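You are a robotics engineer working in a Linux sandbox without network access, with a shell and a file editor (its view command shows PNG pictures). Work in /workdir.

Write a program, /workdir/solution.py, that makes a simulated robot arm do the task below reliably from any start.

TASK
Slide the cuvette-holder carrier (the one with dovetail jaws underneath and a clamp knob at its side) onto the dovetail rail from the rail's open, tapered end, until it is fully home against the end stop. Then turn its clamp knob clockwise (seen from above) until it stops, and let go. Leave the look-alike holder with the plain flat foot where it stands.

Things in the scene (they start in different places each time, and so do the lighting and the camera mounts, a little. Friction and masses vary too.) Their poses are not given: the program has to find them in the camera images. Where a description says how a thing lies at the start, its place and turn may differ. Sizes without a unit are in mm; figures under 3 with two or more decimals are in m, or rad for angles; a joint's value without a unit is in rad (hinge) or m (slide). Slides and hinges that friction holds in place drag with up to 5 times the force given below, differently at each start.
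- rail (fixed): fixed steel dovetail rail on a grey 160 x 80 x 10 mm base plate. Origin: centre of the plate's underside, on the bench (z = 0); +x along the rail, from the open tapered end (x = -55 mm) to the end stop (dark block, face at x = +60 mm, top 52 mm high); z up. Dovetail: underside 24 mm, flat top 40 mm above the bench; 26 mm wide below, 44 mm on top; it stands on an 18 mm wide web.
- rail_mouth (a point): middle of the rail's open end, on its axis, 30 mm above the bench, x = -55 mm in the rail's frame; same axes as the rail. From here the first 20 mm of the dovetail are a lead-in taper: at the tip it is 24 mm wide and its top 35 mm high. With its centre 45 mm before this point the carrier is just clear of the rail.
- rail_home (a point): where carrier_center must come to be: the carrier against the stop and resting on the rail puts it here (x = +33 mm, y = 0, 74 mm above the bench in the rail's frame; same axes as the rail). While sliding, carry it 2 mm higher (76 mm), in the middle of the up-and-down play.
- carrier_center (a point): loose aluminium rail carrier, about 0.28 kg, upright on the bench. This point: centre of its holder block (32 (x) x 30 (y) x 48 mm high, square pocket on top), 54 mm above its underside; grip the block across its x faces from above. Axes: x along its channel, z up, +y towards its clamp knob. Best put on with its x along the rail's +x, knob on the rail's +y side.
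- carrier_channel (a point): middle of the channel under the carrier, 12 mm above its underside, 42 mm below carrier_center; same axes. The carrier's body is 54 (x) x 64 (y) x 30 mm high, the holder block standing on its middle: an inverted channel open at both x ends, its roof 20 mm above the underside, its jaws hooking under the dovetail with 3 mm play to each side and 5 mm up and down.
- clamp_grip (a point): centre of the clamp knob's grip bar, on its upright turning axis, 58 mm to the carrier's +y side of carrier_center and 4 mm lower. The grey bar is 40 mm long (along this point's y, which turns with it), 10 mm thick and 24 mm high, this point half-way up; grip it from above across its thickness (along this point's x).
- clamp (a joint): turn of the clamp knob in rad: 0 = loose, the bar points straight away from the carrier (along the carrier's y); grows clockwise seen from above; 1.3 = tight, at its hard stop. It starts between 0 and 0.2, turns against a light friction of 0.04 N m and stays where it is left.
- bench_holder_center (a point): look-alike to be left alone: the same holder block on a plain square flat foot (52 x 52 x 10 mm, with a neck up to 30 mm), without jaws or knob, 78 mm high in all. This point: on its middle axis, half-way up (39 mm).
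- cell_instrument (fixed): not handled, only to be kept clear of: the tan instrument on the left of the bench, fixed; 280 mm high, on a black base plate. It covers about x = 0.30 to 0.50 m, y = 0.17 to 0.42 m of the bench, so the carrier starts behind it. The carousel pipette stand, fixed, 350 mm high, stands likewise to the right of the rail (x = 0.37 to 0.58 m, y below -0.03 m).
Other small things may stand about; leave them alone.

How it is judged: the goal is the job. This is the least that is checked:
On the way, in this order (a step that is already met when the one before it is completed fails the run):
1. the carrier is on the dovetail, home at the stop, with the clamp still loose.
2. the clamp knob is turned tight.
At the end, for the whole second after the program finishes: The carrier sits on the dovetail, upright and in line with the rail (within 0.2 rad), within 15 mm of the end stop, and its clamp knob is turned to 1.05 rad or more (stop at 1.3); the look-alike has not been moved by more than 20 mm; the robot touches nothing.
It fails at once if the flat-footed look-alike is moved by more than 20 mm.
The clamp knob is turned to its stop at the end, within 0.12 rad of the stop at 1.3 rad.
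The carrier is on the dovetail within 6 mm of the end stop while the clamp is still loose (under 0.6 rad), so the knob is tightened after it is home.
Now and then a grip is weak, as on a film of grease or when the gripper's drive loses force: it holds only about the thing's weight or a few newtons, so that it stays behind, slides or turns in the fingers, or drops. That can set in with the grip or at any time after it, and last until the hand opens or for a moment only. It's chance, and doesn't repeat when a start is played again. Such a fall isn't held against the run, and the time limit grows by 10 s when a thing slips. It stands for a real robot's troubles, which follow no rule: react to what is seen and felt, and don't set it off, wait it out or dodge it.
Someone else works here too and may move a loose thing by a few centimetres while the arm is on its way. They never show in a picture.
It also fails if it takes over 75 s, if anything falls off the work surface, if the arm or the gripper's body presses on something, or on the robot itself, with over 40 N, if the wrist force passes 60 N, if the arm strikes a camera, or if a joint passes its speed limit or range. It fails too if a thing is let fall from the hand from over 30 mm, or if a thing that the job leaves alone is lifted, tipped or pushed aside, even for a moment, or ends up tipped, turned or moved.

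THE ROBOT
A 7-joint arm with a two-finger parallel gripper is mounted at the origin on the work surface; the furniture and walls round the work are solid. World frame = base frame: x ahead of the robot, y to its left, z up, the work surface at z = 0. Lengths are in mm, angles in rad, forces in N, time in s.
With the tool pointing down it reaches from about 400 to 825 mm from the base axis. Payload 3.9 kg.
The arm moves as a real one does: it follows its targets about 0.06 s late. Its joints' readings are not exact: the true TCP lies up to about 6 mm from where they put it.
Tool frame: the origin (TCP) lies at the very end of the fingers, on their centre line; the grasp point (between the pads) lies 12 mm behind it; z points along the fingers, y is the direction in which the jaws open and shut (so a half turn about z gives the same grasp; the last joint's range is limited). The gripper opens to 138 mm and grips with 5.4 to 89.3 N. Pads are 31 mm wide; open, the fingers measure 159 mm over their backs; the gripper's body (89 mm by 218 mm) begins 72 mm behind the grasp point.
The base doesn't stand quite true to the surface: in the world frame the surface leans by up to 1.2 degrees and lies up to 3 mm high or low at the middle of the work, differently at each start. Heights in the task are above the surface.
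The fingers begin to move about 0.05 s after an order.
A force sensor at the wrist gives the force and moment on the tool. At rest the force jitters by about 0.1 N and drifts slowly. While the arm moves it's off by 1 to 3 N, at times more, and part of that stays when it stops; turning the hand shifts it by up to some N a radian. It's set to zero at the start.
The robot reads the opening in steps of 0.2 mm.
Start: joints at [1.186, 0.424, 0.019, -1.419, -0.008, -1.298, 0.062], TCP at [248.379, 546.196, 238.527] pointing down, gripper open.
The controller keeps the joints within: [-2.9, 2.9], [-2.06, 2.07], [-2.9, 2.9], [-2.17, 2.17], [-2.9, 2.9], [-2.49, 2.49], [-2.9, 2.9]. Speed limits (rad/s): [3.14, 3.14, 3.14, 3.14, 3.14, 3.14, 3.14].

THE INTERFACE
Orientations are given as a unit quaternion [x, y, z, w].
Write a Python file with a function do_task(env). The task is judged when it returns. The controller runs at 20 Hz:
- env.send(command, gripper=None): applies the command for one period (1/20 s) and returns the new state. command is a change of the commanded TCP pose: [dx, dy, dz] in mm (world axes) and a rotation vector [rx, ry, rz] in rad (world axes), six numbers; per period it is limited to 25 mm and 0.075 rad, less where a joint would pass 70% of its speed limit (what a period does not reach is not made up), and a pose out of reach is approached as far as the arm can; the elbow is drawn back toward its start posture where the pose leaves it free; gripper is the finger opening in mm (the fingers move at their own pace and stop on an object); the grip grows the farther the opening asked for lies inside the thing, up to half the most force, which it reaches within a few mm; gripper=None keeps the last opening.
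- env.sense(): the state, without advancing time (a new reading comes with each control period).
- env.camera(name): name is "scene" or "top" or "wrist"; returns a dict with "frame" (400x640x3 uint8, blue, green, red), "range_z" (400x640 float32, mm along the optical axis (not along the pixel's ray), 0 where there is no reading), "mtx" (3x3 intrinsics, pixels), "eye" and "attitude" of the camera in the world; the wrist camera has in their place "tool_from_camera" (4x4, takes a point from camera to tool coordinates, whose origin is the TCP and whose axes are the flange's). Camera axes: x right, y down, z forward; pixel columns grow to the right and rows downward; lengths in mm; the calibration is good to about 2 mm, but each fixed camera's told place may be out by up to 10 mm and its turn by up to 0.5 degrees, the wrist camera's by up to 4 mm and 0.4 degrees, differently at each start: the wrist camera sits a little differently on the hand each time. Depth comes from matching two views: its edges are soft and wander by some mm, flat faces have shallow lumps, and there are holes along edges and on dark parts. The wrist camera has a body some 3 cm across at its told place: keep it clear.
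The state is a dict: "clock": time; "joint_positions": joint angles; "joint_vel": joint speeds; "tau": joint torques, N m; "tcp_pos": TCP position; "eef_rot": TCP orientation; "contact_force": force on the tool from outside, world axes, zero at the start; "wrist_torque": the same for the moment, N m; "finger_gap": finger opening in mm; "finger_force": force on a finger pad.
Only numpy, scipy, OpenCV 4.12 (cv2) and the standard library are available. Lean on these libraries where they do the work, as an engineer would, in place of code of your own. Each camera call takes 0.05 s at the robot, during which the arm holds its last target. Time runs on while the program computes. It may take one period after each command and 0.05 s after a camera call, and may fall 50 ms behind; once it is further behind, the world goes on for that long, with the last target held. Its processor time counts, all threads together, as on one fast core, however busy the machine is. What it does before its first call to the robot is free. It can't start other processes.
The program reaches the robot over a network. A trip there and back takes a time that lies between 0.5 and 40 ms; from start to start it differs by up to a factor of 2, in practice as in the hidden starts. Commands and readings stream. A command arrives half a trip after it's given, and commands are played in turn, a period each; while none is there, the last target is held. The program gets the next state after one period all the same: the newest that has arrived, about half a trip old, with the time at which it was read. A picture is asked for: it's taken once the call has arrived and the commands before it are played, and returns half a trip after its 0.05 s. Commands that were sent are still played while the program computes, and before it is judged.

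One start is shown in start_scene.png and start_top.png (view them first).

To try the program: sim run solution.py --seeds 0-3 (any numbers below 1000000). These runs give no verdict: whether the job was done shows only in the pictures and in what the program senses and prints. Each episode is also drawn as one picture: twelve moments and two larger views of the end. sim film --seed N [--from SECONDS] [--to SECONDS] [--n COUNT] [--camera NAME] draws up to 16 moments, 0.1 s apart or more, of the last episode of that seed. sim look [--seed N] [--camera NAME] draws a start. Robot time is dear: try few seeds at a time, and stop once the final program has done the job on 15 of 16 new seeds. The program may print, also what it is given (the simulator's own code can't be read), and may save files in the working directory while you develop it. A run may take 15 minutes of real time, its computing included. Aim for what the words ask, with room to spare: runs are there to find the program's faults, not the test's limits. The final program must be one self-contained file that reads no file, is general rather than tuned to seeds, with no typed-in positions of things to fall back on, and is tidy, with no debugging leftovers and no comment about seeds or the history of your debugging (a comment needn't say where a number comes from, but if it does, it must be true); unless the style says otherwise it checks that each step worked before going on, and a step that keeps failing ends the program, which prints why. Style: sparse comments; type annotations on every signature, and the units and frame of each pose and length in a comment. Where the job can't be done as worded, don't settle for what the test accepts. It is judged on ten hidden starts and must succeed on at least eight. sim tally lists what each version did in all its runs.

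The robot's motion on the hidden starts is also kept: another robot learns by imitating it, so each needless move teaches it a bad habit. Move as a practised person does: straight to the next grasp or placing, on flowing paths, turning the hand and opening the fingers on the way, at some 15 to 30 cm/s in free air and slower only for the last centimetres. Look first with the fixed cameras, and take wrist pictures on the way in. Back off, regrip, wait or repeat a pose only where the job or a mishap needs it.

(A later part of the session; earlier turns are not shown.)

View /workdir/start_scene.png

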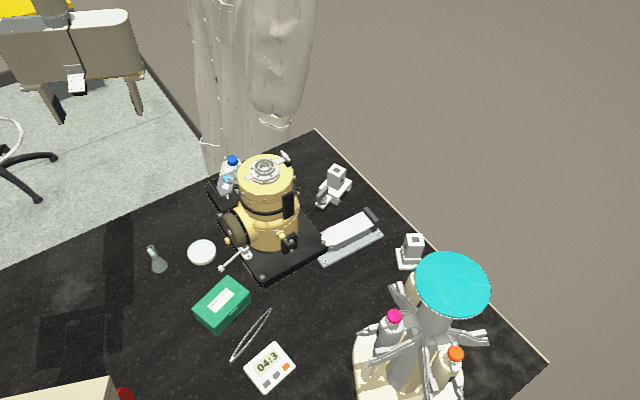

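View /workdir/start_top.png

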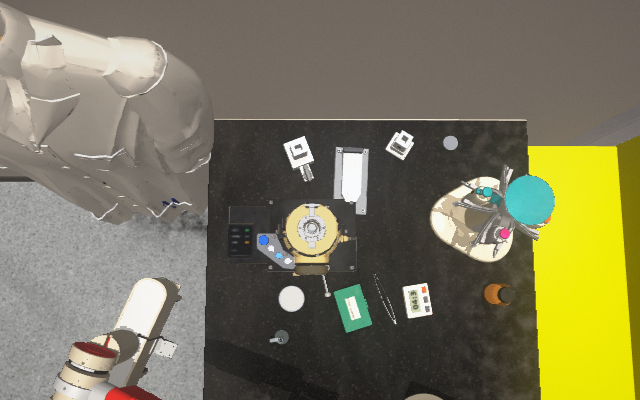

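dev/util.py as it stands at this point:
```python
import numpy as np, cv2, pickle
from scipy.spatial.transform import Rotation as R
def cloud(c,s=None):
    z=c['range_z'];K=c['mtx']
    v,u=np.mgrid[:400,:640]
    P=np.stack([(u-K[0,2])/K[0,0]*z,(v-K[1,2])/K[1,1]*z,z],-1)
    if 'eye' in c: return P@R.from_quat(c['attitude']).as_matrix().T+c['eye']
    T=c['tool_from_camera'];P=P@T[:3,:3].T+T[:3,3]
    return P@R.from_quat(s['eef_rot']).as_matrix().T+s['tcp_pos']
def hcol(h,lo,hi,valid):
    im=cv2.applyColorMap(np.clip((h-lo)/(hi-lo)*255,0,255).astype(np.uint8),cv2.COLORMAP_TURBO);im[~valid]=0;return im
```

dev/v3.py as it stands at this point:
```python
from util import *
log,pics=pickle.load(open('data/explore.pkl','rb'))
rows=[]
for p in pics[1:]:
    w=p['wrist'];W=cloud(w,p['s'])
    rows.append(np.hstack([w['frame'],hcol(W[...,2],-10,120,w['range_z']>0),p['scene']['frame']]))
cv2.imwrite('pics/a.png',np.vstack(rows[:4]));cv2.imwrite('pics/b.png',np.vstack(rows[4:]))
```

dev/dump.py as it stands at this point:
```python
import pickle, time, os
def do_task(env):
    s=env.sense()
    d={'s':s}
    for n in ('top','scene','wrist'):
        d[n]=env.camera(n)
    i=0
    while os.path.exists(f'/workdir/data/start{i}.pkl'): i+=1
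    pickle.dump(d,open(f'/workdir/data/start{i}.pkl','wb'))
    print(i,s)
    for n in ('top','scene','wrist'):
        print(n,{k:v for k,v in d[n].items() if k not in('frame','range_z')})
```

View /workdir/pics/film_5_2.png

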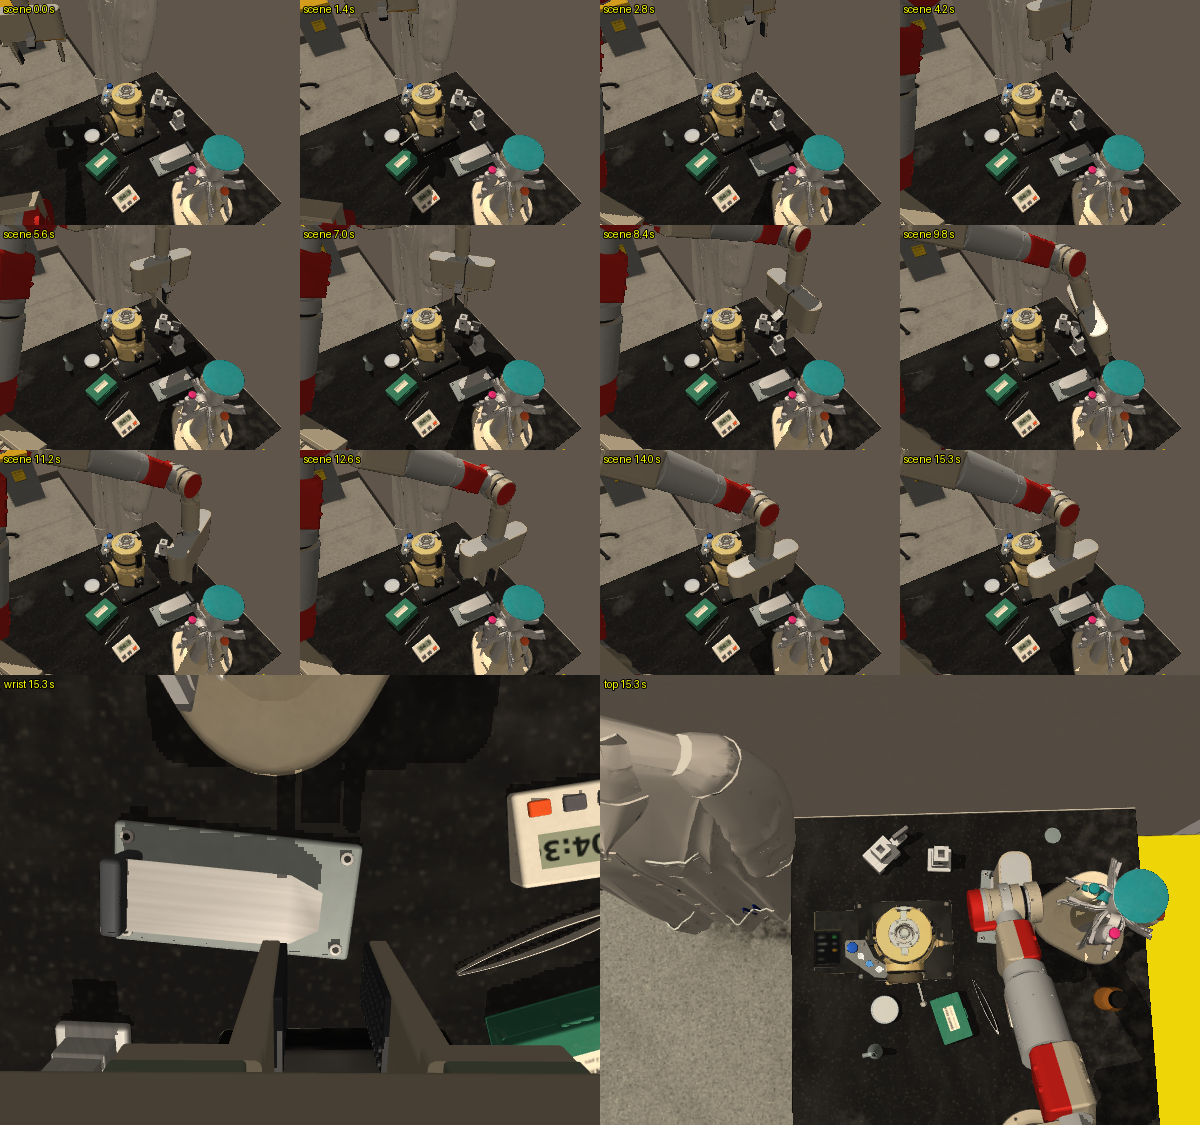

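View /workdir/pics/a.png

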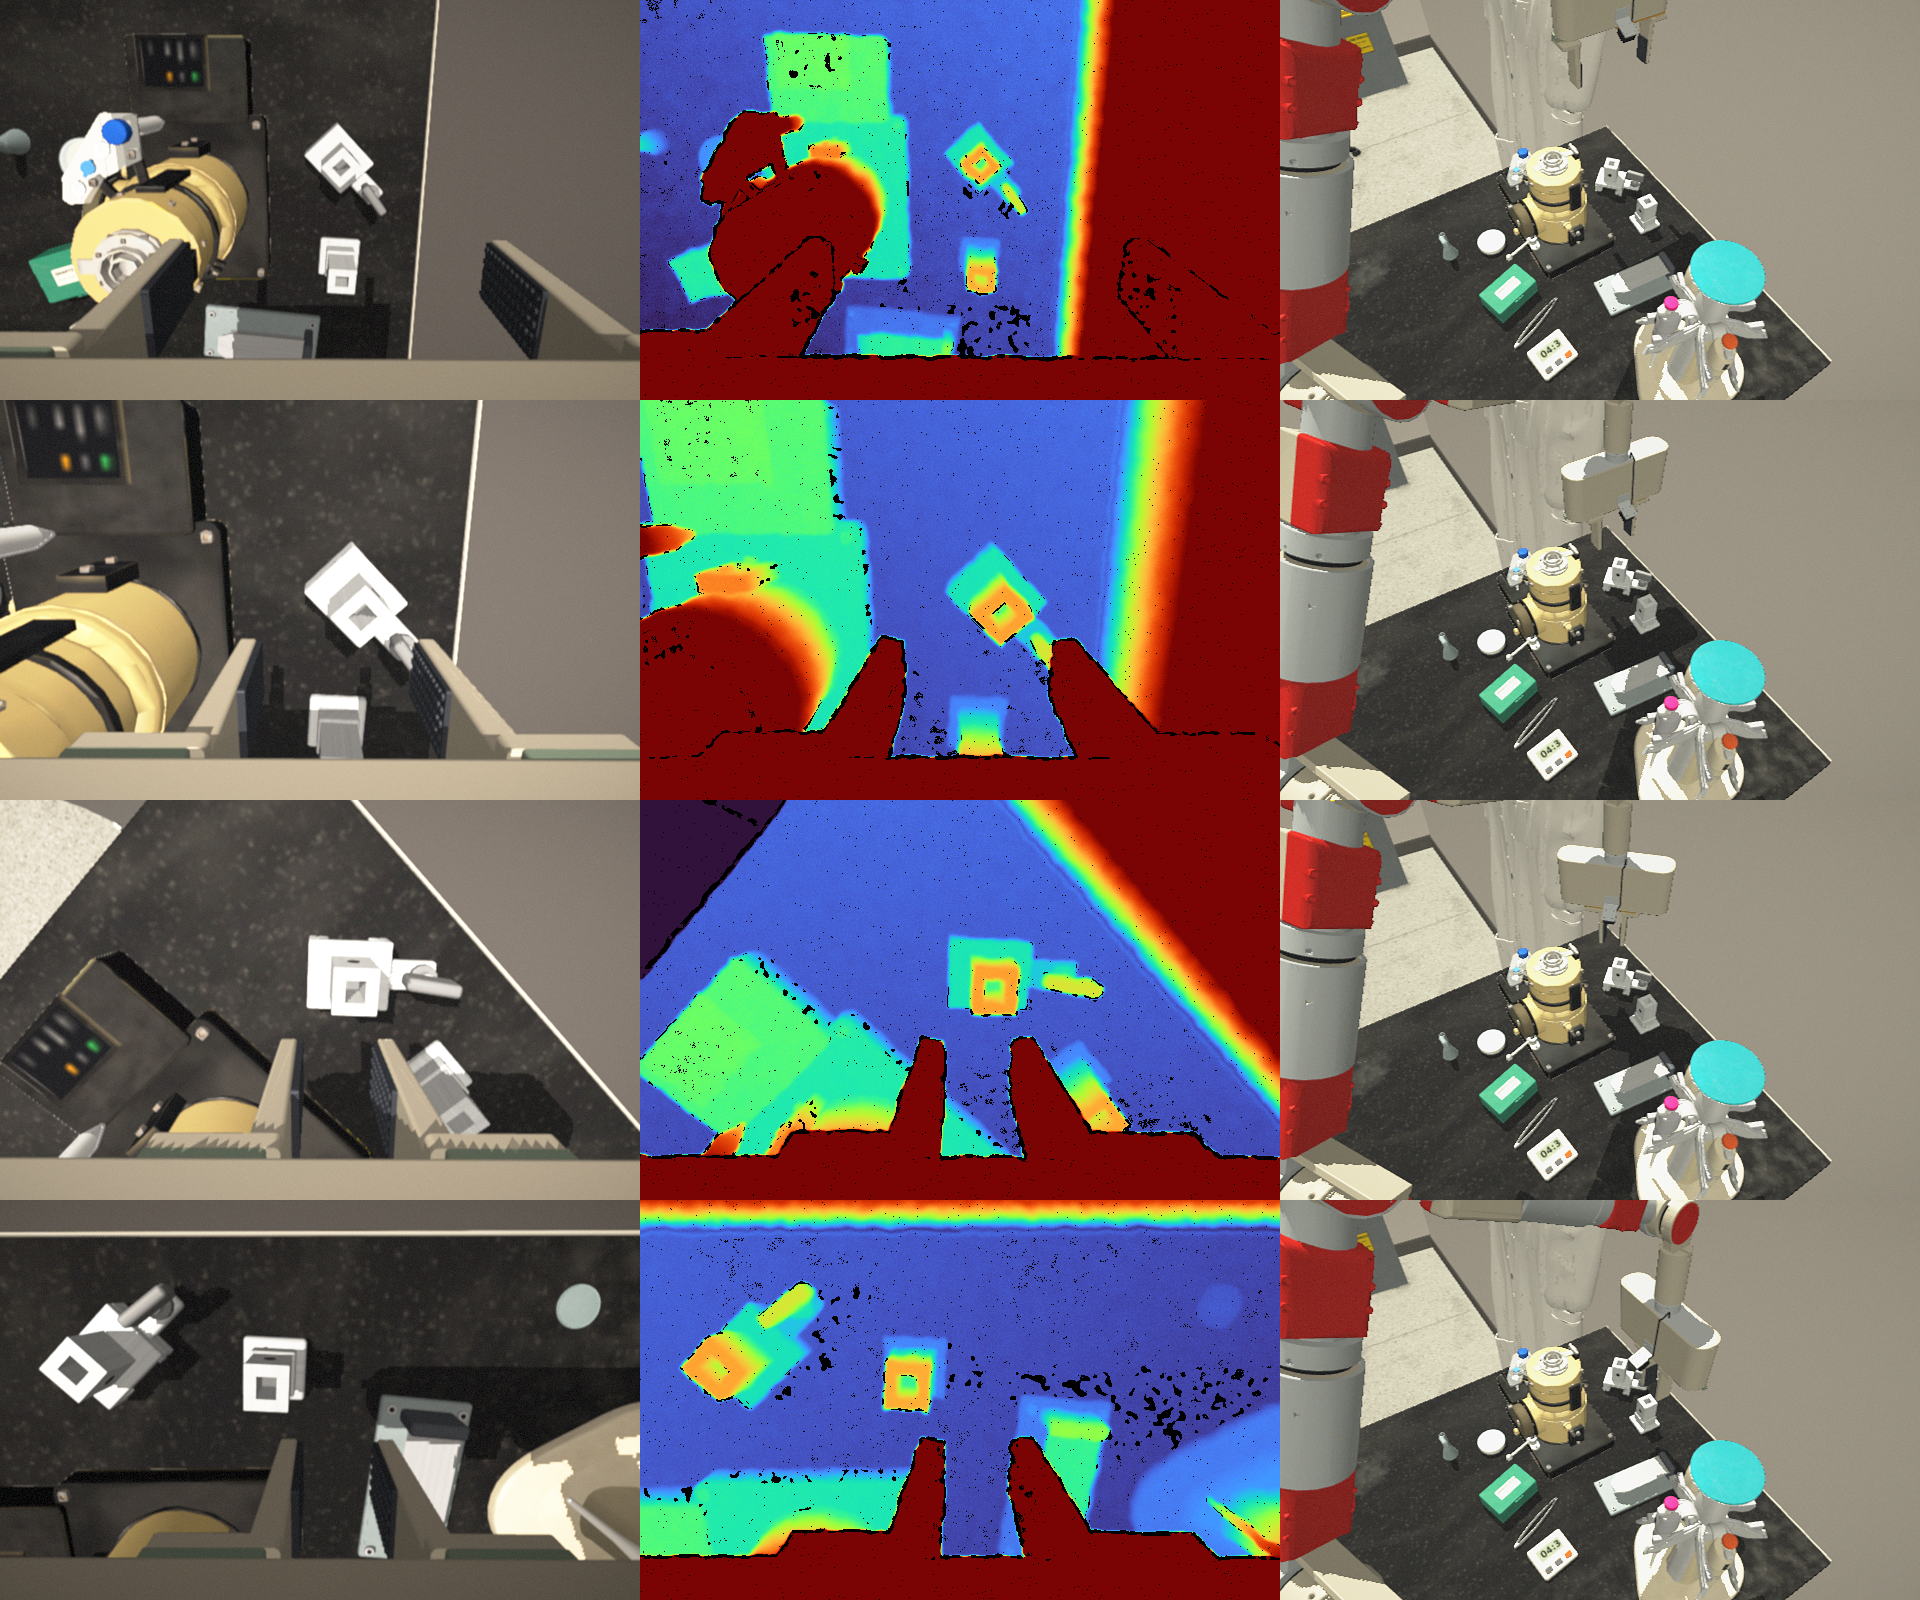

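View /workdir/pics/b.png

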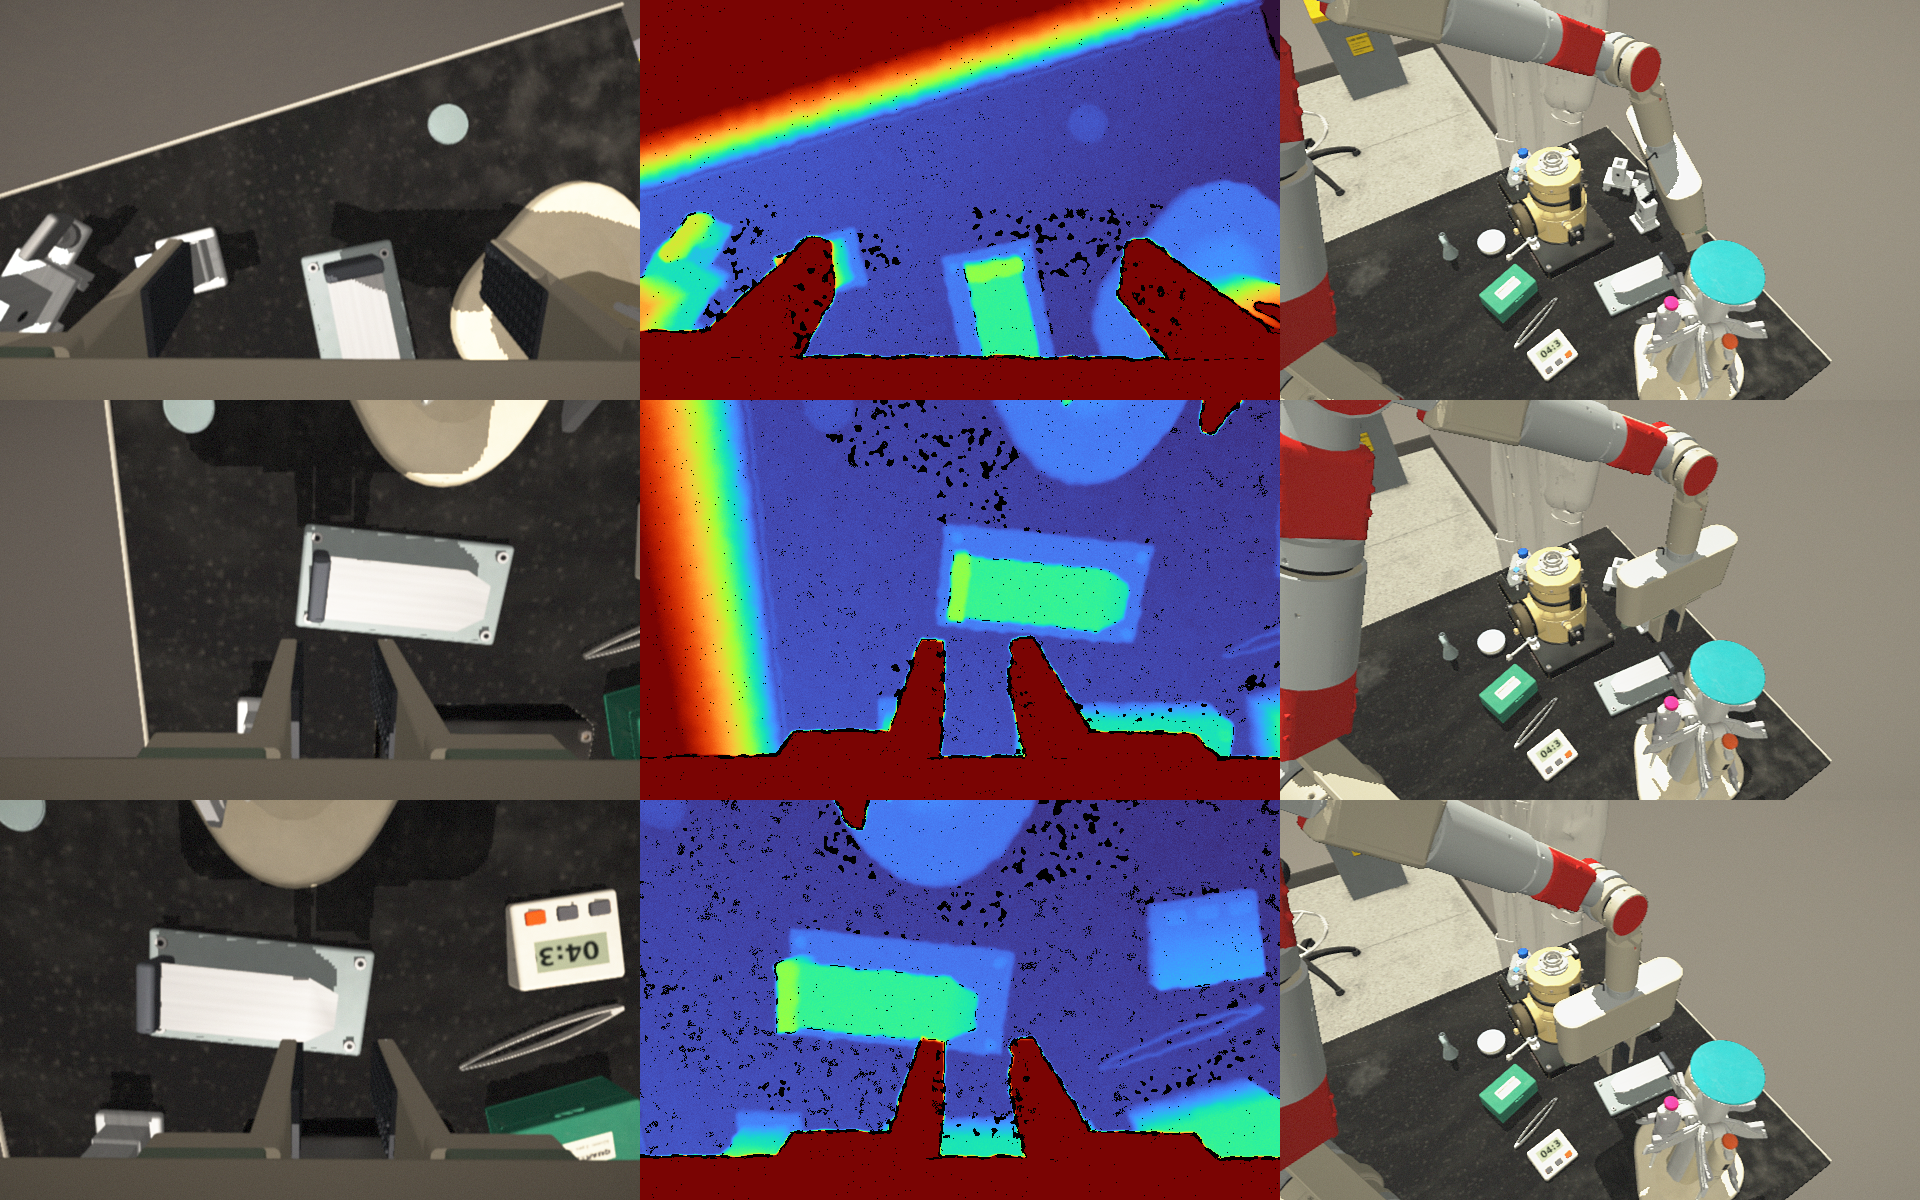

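```bash
cd /workdir; cat > dev/v4.py <<'E'
from util import *
from scipy.optimize import least_squares
np.set_printoptions(precision=2,suppress=True,linewidth=170)
log,pics=pickle.load(open('data/explore.pkl','rb'))
for s,p,q in log[60:130:3]: print(round(s['clock'],3),s['tcp_pos']-p,(R.from_quat(s['eef_rot'])*R.from_quat(q).inv()).as_rotvec()*1000,s['contact_force'],s['wrist_torque'],round(s['finger_gap'],1))
for p in pics: print(p['s']['clock'],p['s']['tcp_pos'],p['s']['joint_positions'],p['s']['contact_force'],p['s']['wrist_torque'],p['s']['finger_gap'])
# hand cloud in the tool frame
ims=[np.zeros((600,400,3),np.uint8) for _ in range(3)]
for p in pics[2:]:
  for n in ('scene','top'):
    c=p[n];P=cloud(c);m=c['range_z']>0;T=(P[m]-p['s']['tcp_pos'])@R.from_quat(p['s']['eef_rot']).as_matrix();col=c['frame'][m]
    k=(abs(T[:,0])<130)&(abs(T[:,1])<140)&(T[:,2]<10)&(T[:,2]>-500);T=T[k];col=col[k]
    ims[0][(T[:,2]+550).astype(int),(T[:,0]+200).astype(int)]=col
    ims[1][(T[:,2]+550).astype(int),(T[:,1]+200).astype(int)]=col
    k=(T[:,2]<-60)&(T[:,2]>-200);ims[2][(T[k,0]+300).astype(int),(T[k,1]+200).astype(int)]=col[k]
for im in ims:
    for z in range(0,600,50): cv2.line(im,(0,z),(400,z),(0,90,0));cv2.putText(im,str(z-550),(0,z),0,.35,(255,255,255))
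    for z in range(0,400,50): cv2.line(im,(z,0),(z,600),(0,90,0))
cv2.imwrite('pics/a.png',cv2.resize(np.hstack(ims),None,fx=1.5,fy=1.5))
f=lambda i,x,y:cv2.resize(pics[i]['wrist']['frame'][y:y+150,x:x+200],None,fx=4,fy=4,interpolation=cv2.INTER_CUBIC)
cv2.imwrite('pics/b.png',np.vstack([np.hstack([f(3,280,100),f(4,20,70)]),np.hstack([f(7,120,115),f(7,220,115)]),np.hstack([f(3,240,215),f(2,270,130)])]))
E
python dev/v4.py
```

View /workdir/pics/a.png

View /workdir/pics/b.png

```text
3.233 [ 6.   -8.56  5.77] [  5.31  -4.98 -19.57] [ 0.88 -2.56 -0.72] [-0.14 -0.04  0.  ] 137.5
3.383 [ 2.43 -0.3   5.88] [ 8.01 -4.17 -4.2 ] [ 0.34 -0.32 -0.35] [-0.03 -0.   -0.  ] 137.5
3.717 [ 3.25 -1.92  6.75] [ 7.05 -4.56 -5.89] [-0.22 -0.58 -0.48] [-0.04  0.04 -0.01] 137.5
3.867 [ 3.65 -0.17 16.91] [ 9.84 -9.78 -4.56] [-0.11 -0.64  2.44] [-0.06  0.03 -0.01] 112.4
4.017 [ 3.89  1.24 20.11] [ 10.86 -12.33  -3.75] [ 0.15  0.16 -0.99] [-0.01  0.06 -0.01] 75.7
4.167 [ 4.5  -0.5  22.59] [  8.16 -13.08  -5.36] [-2.06  0.16  0.14] [-0.06  0.01  0.  ] 70.2
4.317 [ 4.81 -0.96 23.14] [  8.3  -12.5   -6.22] [ 0.5  -0.23 -0.35] [-0.04  0.03 -0.01] 70.0
4.467 [ 5.16 -1.34 21.89] [  8.25 -11.98  -6.83] [-0.7   0.84 -0.64] [-0.04  0.02 -0.01] 70.0
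4.617 [ 5.46 -1.59 18.86] [  8.12 -11.43  -7.17] [ 0.3  -1.02  0.1 ] [-0.03  0.02  0.  ] 70.0
4.767 [ 5.31 -1.9  13.68] [ 8.12 -9.84 -7.62] [ 0.89  0.13 -1.42] [-0.03  0.03 -0.  ] 70.0
4.917 [ 4.71 -2.9   7.21] [ 7.04 -7.12 -8.78] [ 0.05 -0.63 -1.76] [-0.04  0.   -0.  ] 70.0
5.067 [ 4.62 -2.87  6.93] [ 7.23 -7.34 -8.87] [-0.03 -0.26 -0.97] [-0.02  0.02  0.01] 70.0
5.408 [ 4.04 -3.07  6.47] [ 6.7  -6.2  -3.23] [-0.17 -0.09 -0.52] [-0.04  0.02 -0.  ] 70.0
5.558 [ 3.56 -3.35  6.4 ] [ 6.37 -5.98 31.39] [-0.56  0.52  0.09] [-0.02  0.01  0.  ] 44.9
5.708 [ 1.74 -4.28  4.68] [ 3.69 -2.87 56.  ] [ 0.99 -0.77 -0.42] [-0.03  0.02  0.  ] 32.5
5.858 [-0.45 -5.36  2.56] [ 0.37  1.01 66.91] [-0.74 -1.85 -0.9 ] [-0.04  0.05 -0.01] 32.0
6.008 [ 0.01 -5.03  2.55] [-0.16 -1.16 63.07] [-0.3  -0.48 -0.98] [-0.04  0.02  0.  ] 32.0
6.158 [ 0.12 -4.87  2.51] [-1.15 -1.92 44.21] [ 0.1  -0.13 -0.57] [-0.03  0.02 -0.  ] 32.0
6.308 [ 0.11 -4.81  2.47] [-2.   -2.08 11.39] [ 0.17 -0.45 -0.97] [-0.03  0.02 -0.02] 32.0
6.458 [ 0.62 -4.58  3.14] [ -1.56  -2.88 -15.  ] [-0.61 -0.03 -0.59] [-0.01  0.02 -0.01] 32.0
6.608 [ 2.44 -4.64  3.95] [ -1.47  -5.12 -14.66] [-0.26 -0.81 -1.14] [-0.04 -0.   -0.01] 32.0
6.95 [ 3.66 -0.94  4.16] [-0.47 -5.84 -0.63] [-0.01  0.06 -0.62] [-0.    0.03 -0.  ] 32.0
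7.1 [6.36 6.19 6.08] [  1.86 -10.16  22.45] [0.71 0.3  0.65] [ 0.02 -0.07  0.01] 32.0
7.25 [5.83 9.38 6.49] [ -0.06 -10.24  39.62] [-0.47 -0.58  0.13] [-0.01 -0.01 -0.  ] 32.0
0.0 [244.5  549.36 232.17] [ 1.19  0.43  0.03 -1.42 -0.01 -1.29  0.06] [0. 0. 0.] [ 0.    0.01 -0.  ] 137.53199999999998
3.4833 [591.34 301.98 335.78] [ 0.48  0.52  0.07 -1.02 -0.03 -1.59 -1.03] [-0.71  0.99 -0.57] [ 0.09  0.07 -0.01] 137.53199999999998
5.1667 [604.32 297.11 166.75] [ 0.48  0.6   0.04 -1.31 -0.02 -1.22 -1.04] [ 0.13 -0.37 -0.72] [-0.04  0.01 -0.  ] 70.022
6.6583 [602.65 295.88 163.96] [ 0.56  0.63 -0.09 -1.29  0.05 -1.22 -0.32] [-0.41 -0.63 -0.78] [-0.01  0.01 -0.01] 32.028
8.55 [594.2  126.24 166.66] [ 0.4   0.53 -0.21 -1.47  0.11 -1.15  0.19] [ 0.07 -0.52 -1.2 ] [-0.03  0.   -0.01] 32.028
10.0417 [593.39  54.69 166.75] [ 0.49  0.39 -0.33 -1.78 -0.04 -0.73  0.54] [-0.44 -0.61 -0.47] [0.05 0.36 0.  ] 137.53199999999998
12.1333 [564.39  58.43 135.01] [ 0.39  0.52 -0.33 -1.6   0.18 -1.06  1.59] [-0.6   0.27 -1.45] [-0.02  0.04  0.  ] 32.028
13.825 [455.31  57.83 116.55] [ 0.42  0.34 -0.27 -1.92  0.11 -0.9   1.68] [-0.34 -0.58 -0.7 ] [-0.03  0.02  0.01] 32.028
```

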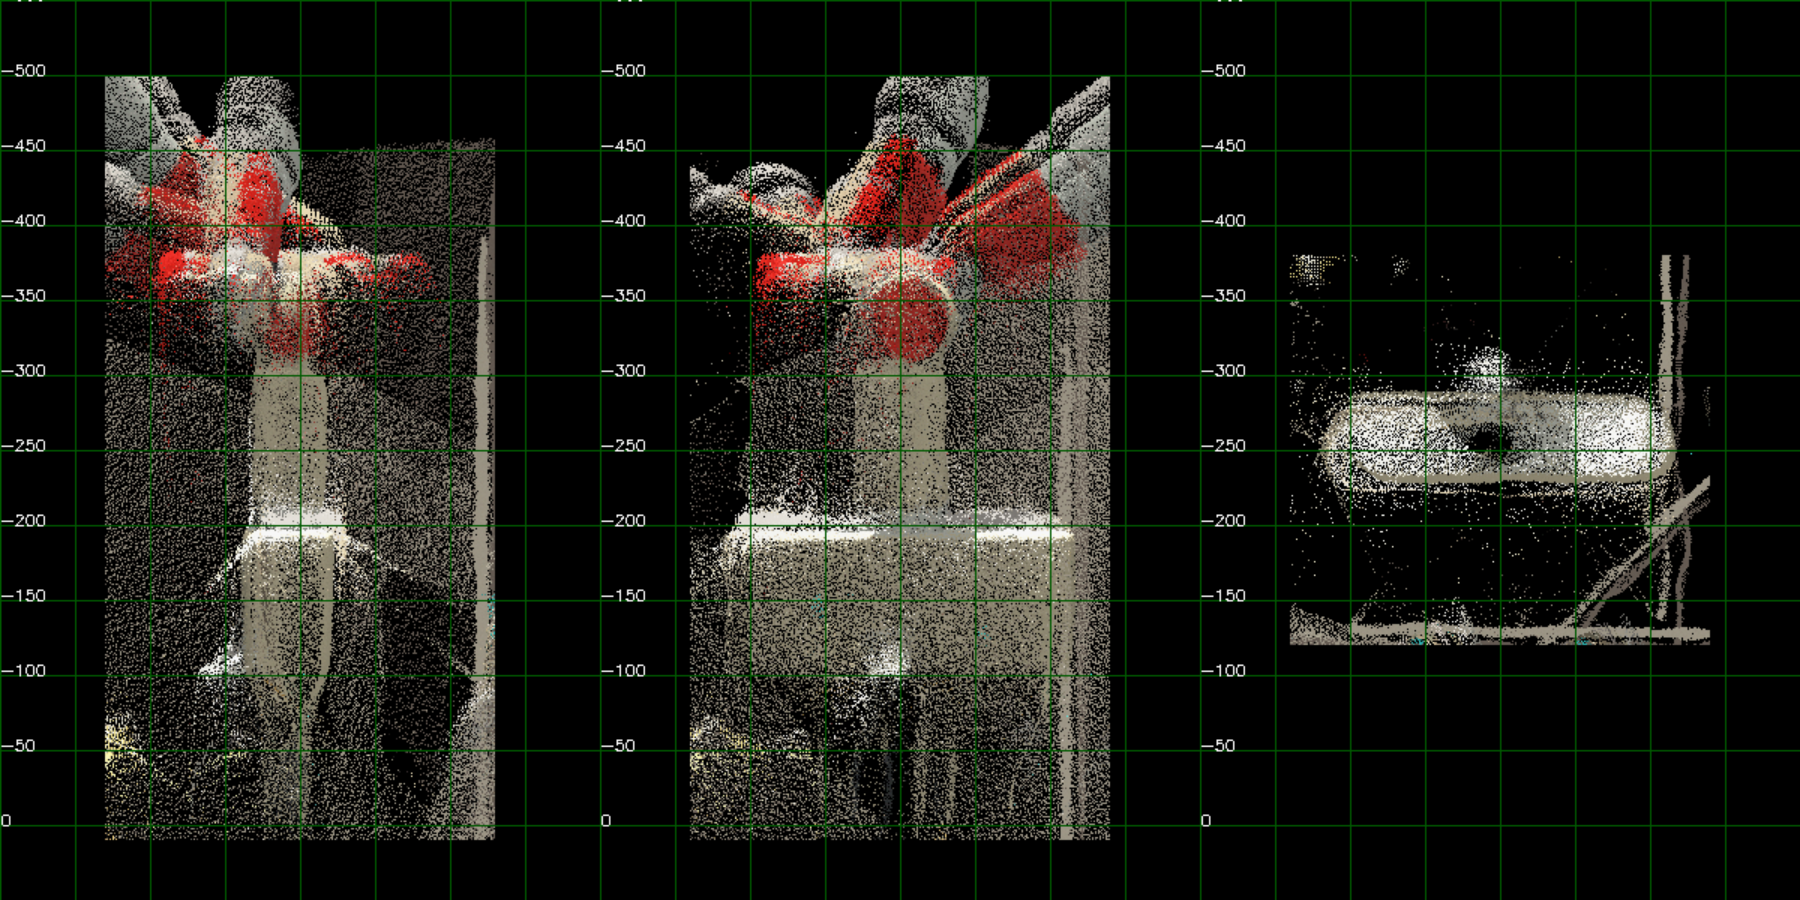

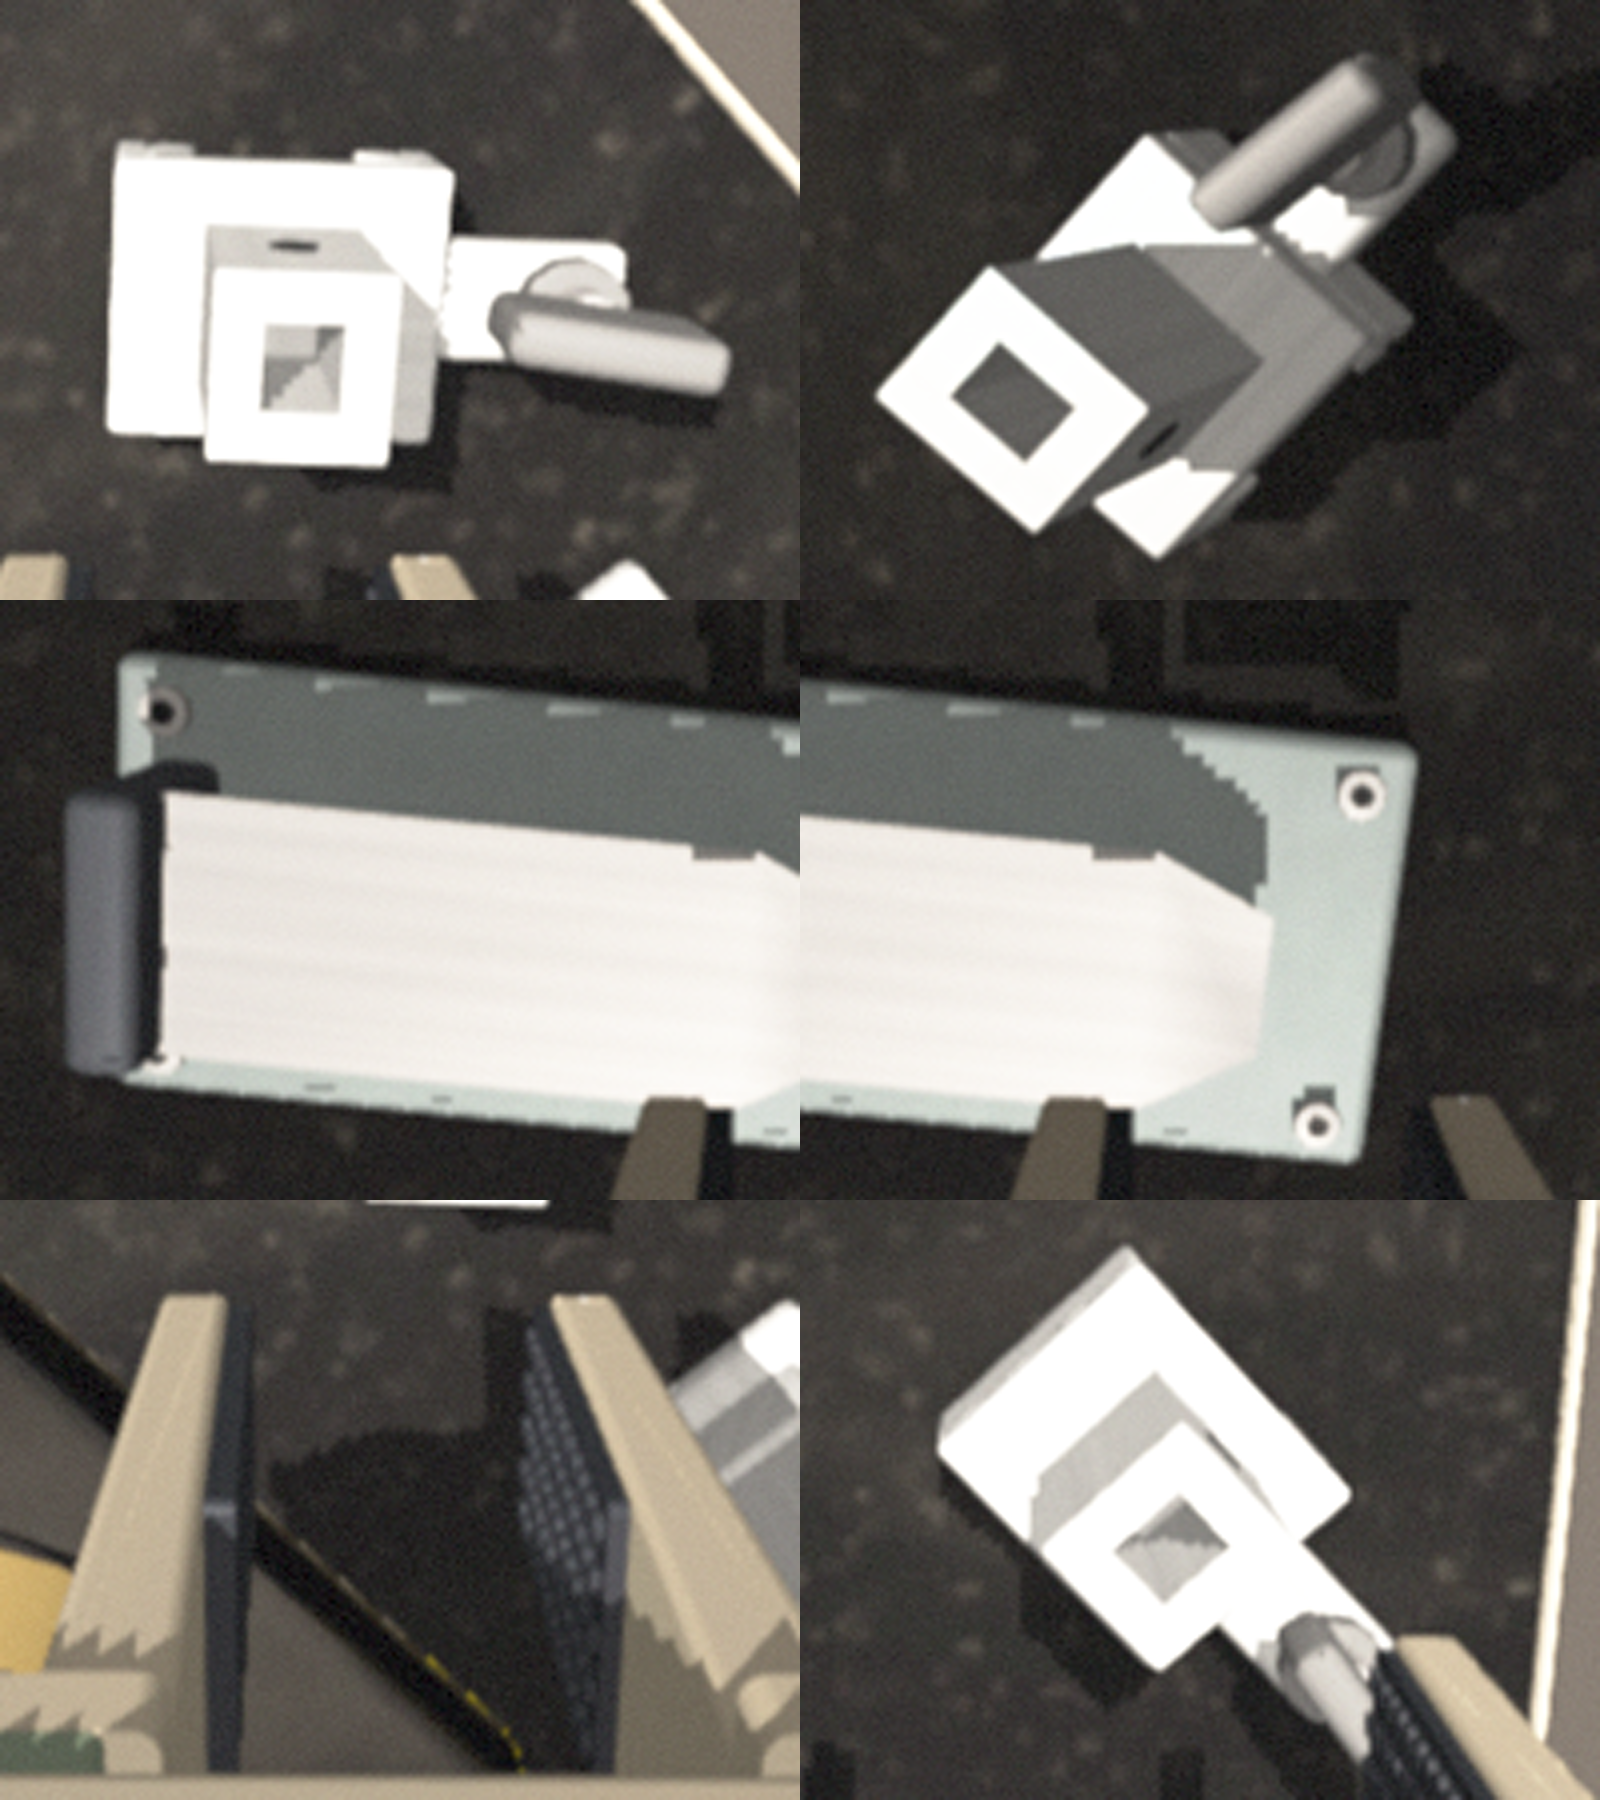

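```bash
cd /workdir; cat > dev/dump.py <<'E'
import pickle, numpy as np
def do_task(env):
    d={'s':env.sense()}
    for n in ('top','scene','wrist'):
        d[n]=env.camera(n)
    d['s2']=env.sense()
    tag=f"{d['top']['eye'][0]:.4f}"
    pickle.dump(d,open(f'/workdir/data/t{tag}.pkl','wb'))
    print('TAG',tag,(d['s2']['tcp_pos']-d['s']['tcp_pos']).round(1),d['s2']['tcp_pos'].round(1),d['s2']['clock'])
E
sim run dev/dump.py --seeds 4-29 > data/dump.txt; python - <<'E'
import re,os
t=open('/workdir/data/dump.txt').read()
for s,tag,rest in re.findall(r'seed (\d+): ran.*?TAG (\S+)([^\n]*)',t,re.S):
    os.rename(f'/workdir/data/t{tag}.pkl',f'/workdir/data/s{s}.pkl');print(s,rest)
for i in range(4): os.rename(f'/workdir/data/start{i}.pkl',f'/workdir/data/s{3-i}.pkl')
E
cat > dev/v5.py <<'E'
from util import *
np.set_printoptions(precision=1,suppress=True,linewidth=170)
log,pics=pickle.load(open('data/explore.pkl','rb'))
for p in pics[1:7]:
    w=p['wrist'];W=cloud(w,p['s'])[w['range_z']>0];k=(W[:,0]>690)&(W[:,2]>30)&(W[:,1]<380)
    if k.sum(): print('wall',np.percentile(W[k,0],[5,50,95]),np.percentile(W[k,2],[5,50,95]))
ims=[np.zeros((500,1000,3),np.uint8) for _ in range(2)]
for p in (pics[3],pics[5]):
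    w=p['wrist'];T=cloud(w,dict(eef_rot=[0,0,0,1],tcp_pos=0));m=(w['range_z']>0)&(T[...,2]<8)&(abs(T[...,1])<99);col=w['frame'][m];T=T[m]
    r=np.clip(((T[:,2]+110)*4).astype(int),0,499)
    ims[0][r,(T[:,1]*5+500).astype(int)]=np.clip(col*1.5+30,0,255)
    ims[1][r,np.clip((T[:,0]*5+500).astype(int),0,999)]=np.clip(col*1.5+30,0,255)
for im in ims:
    for z in range(-110,10,10): cv2.line(im,(0,(z+110)*4),(1000,(z+110)*4),(0,90,0));cv2.putText(im,str(z),(0,(z+110)*4),0,.35,(255,255,255))
    for z in range(-100,100,10): cv2.line(im,(z*5+500,0),(z*5+500,500),(0,90,0));cv2.putText(im,str(z),(z*5+500,490),0,.35,(255,255,255))
cv2.imwrite('pics/a.png',np.vstack(ims))
E
python dev/v5.py
```

View /workdir/pics/a.png

```text
4  [-0.7  0.4  0.1] [240.9 549.4 238.1] 0.1833
5  [0.1 0.  0.1] [241.9 550.6 238.1] 0.1833
6  [-0.2  0.2  0.1] [241.6 550.6 238.1] 0.1917
7  [0.2 0.  0.1] [248.3 548.1 238.3] 0.1833
8  [ 0.4 -0.1  0.1] [242.1 550.3 238.1] 0.1833
9  [0.3 0.3 0.2] [241.3 550.8 232.3] 0.1833
10  [0.1 0.6 0.2] [242.4 550.5 232.3] 0.1833
11  [0.1 0.4 0.2] [247.5 548.3 232.4] 0.1833
12  [-0.   0.   0.1] [245.5 544.8 234.8] 0.1833
13  [0.1 0.7 0.3] [241.6 550.7 232.2] 0.1833
14  [ 0.1  0.3 -0.3] [246.2 544.9 229.4] 0.1917
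15  [0.1 0.2 0.1] [243.9 549.6 232.2] 0.1833
16  [0.1 0.1 0. ] [241.8 546.9 229.6] 0.1833
17  [0.1 0.1 0. ] [244.4 549.3 232.1] 0.1917
18  [0.2 0.5 0.2] [247.5 548.2 232.3] 0.1833
19  [0.2 0.4 0.2] [247.5 548.  232.3] 0.1833
20  [-0.1  0.1  0.1] [246.5 547.3 238.1] 0.1833
21  [-0.4  0.6  0.2] [241.4 550.8 232.3] 0.1833
22  [ 0.4 -0.1  0.1] [242.  550.  238.1] 0.1833
23  [-0.   0.1 -0. ] [246.1 544.8 229.6] 0.1833
24  [-0.1  0.2  0.1] [247.4 548.1 232.3] 0.1833
25  [-0.1  0.1  0.1] [241.8 549.4 238.2] 0.1833
26  [0.  0.1 0.1] [241.5 550.  238.1] 0.1833
27  [-0.1  0.1  0.1] [245.5 545.1 234.8] 0.1833
28  [0.2 0.4 0.1] [247.  548.3 232.2] 0.1917
29  [0.2 0.5 0.2] [246.2 547.4 232.3] 0.1833
wall [720.8 722.6 724.8] [ 65.  255.5 344.4]
wall [722.6 724.  725.5] [ 48.9 142.3 191.6]
wall [720.6 721.7 723.3] [ 46.4 149.8 221. ]
wall [720.1 721.8 723.6] [ 35.1  73.9 102.6]
wall [720.  721.3 723.3] [ 41.5 128.1 204.7]
wall [721.6 722.8 724.1] [ 36.8  87.6 131.5]
```

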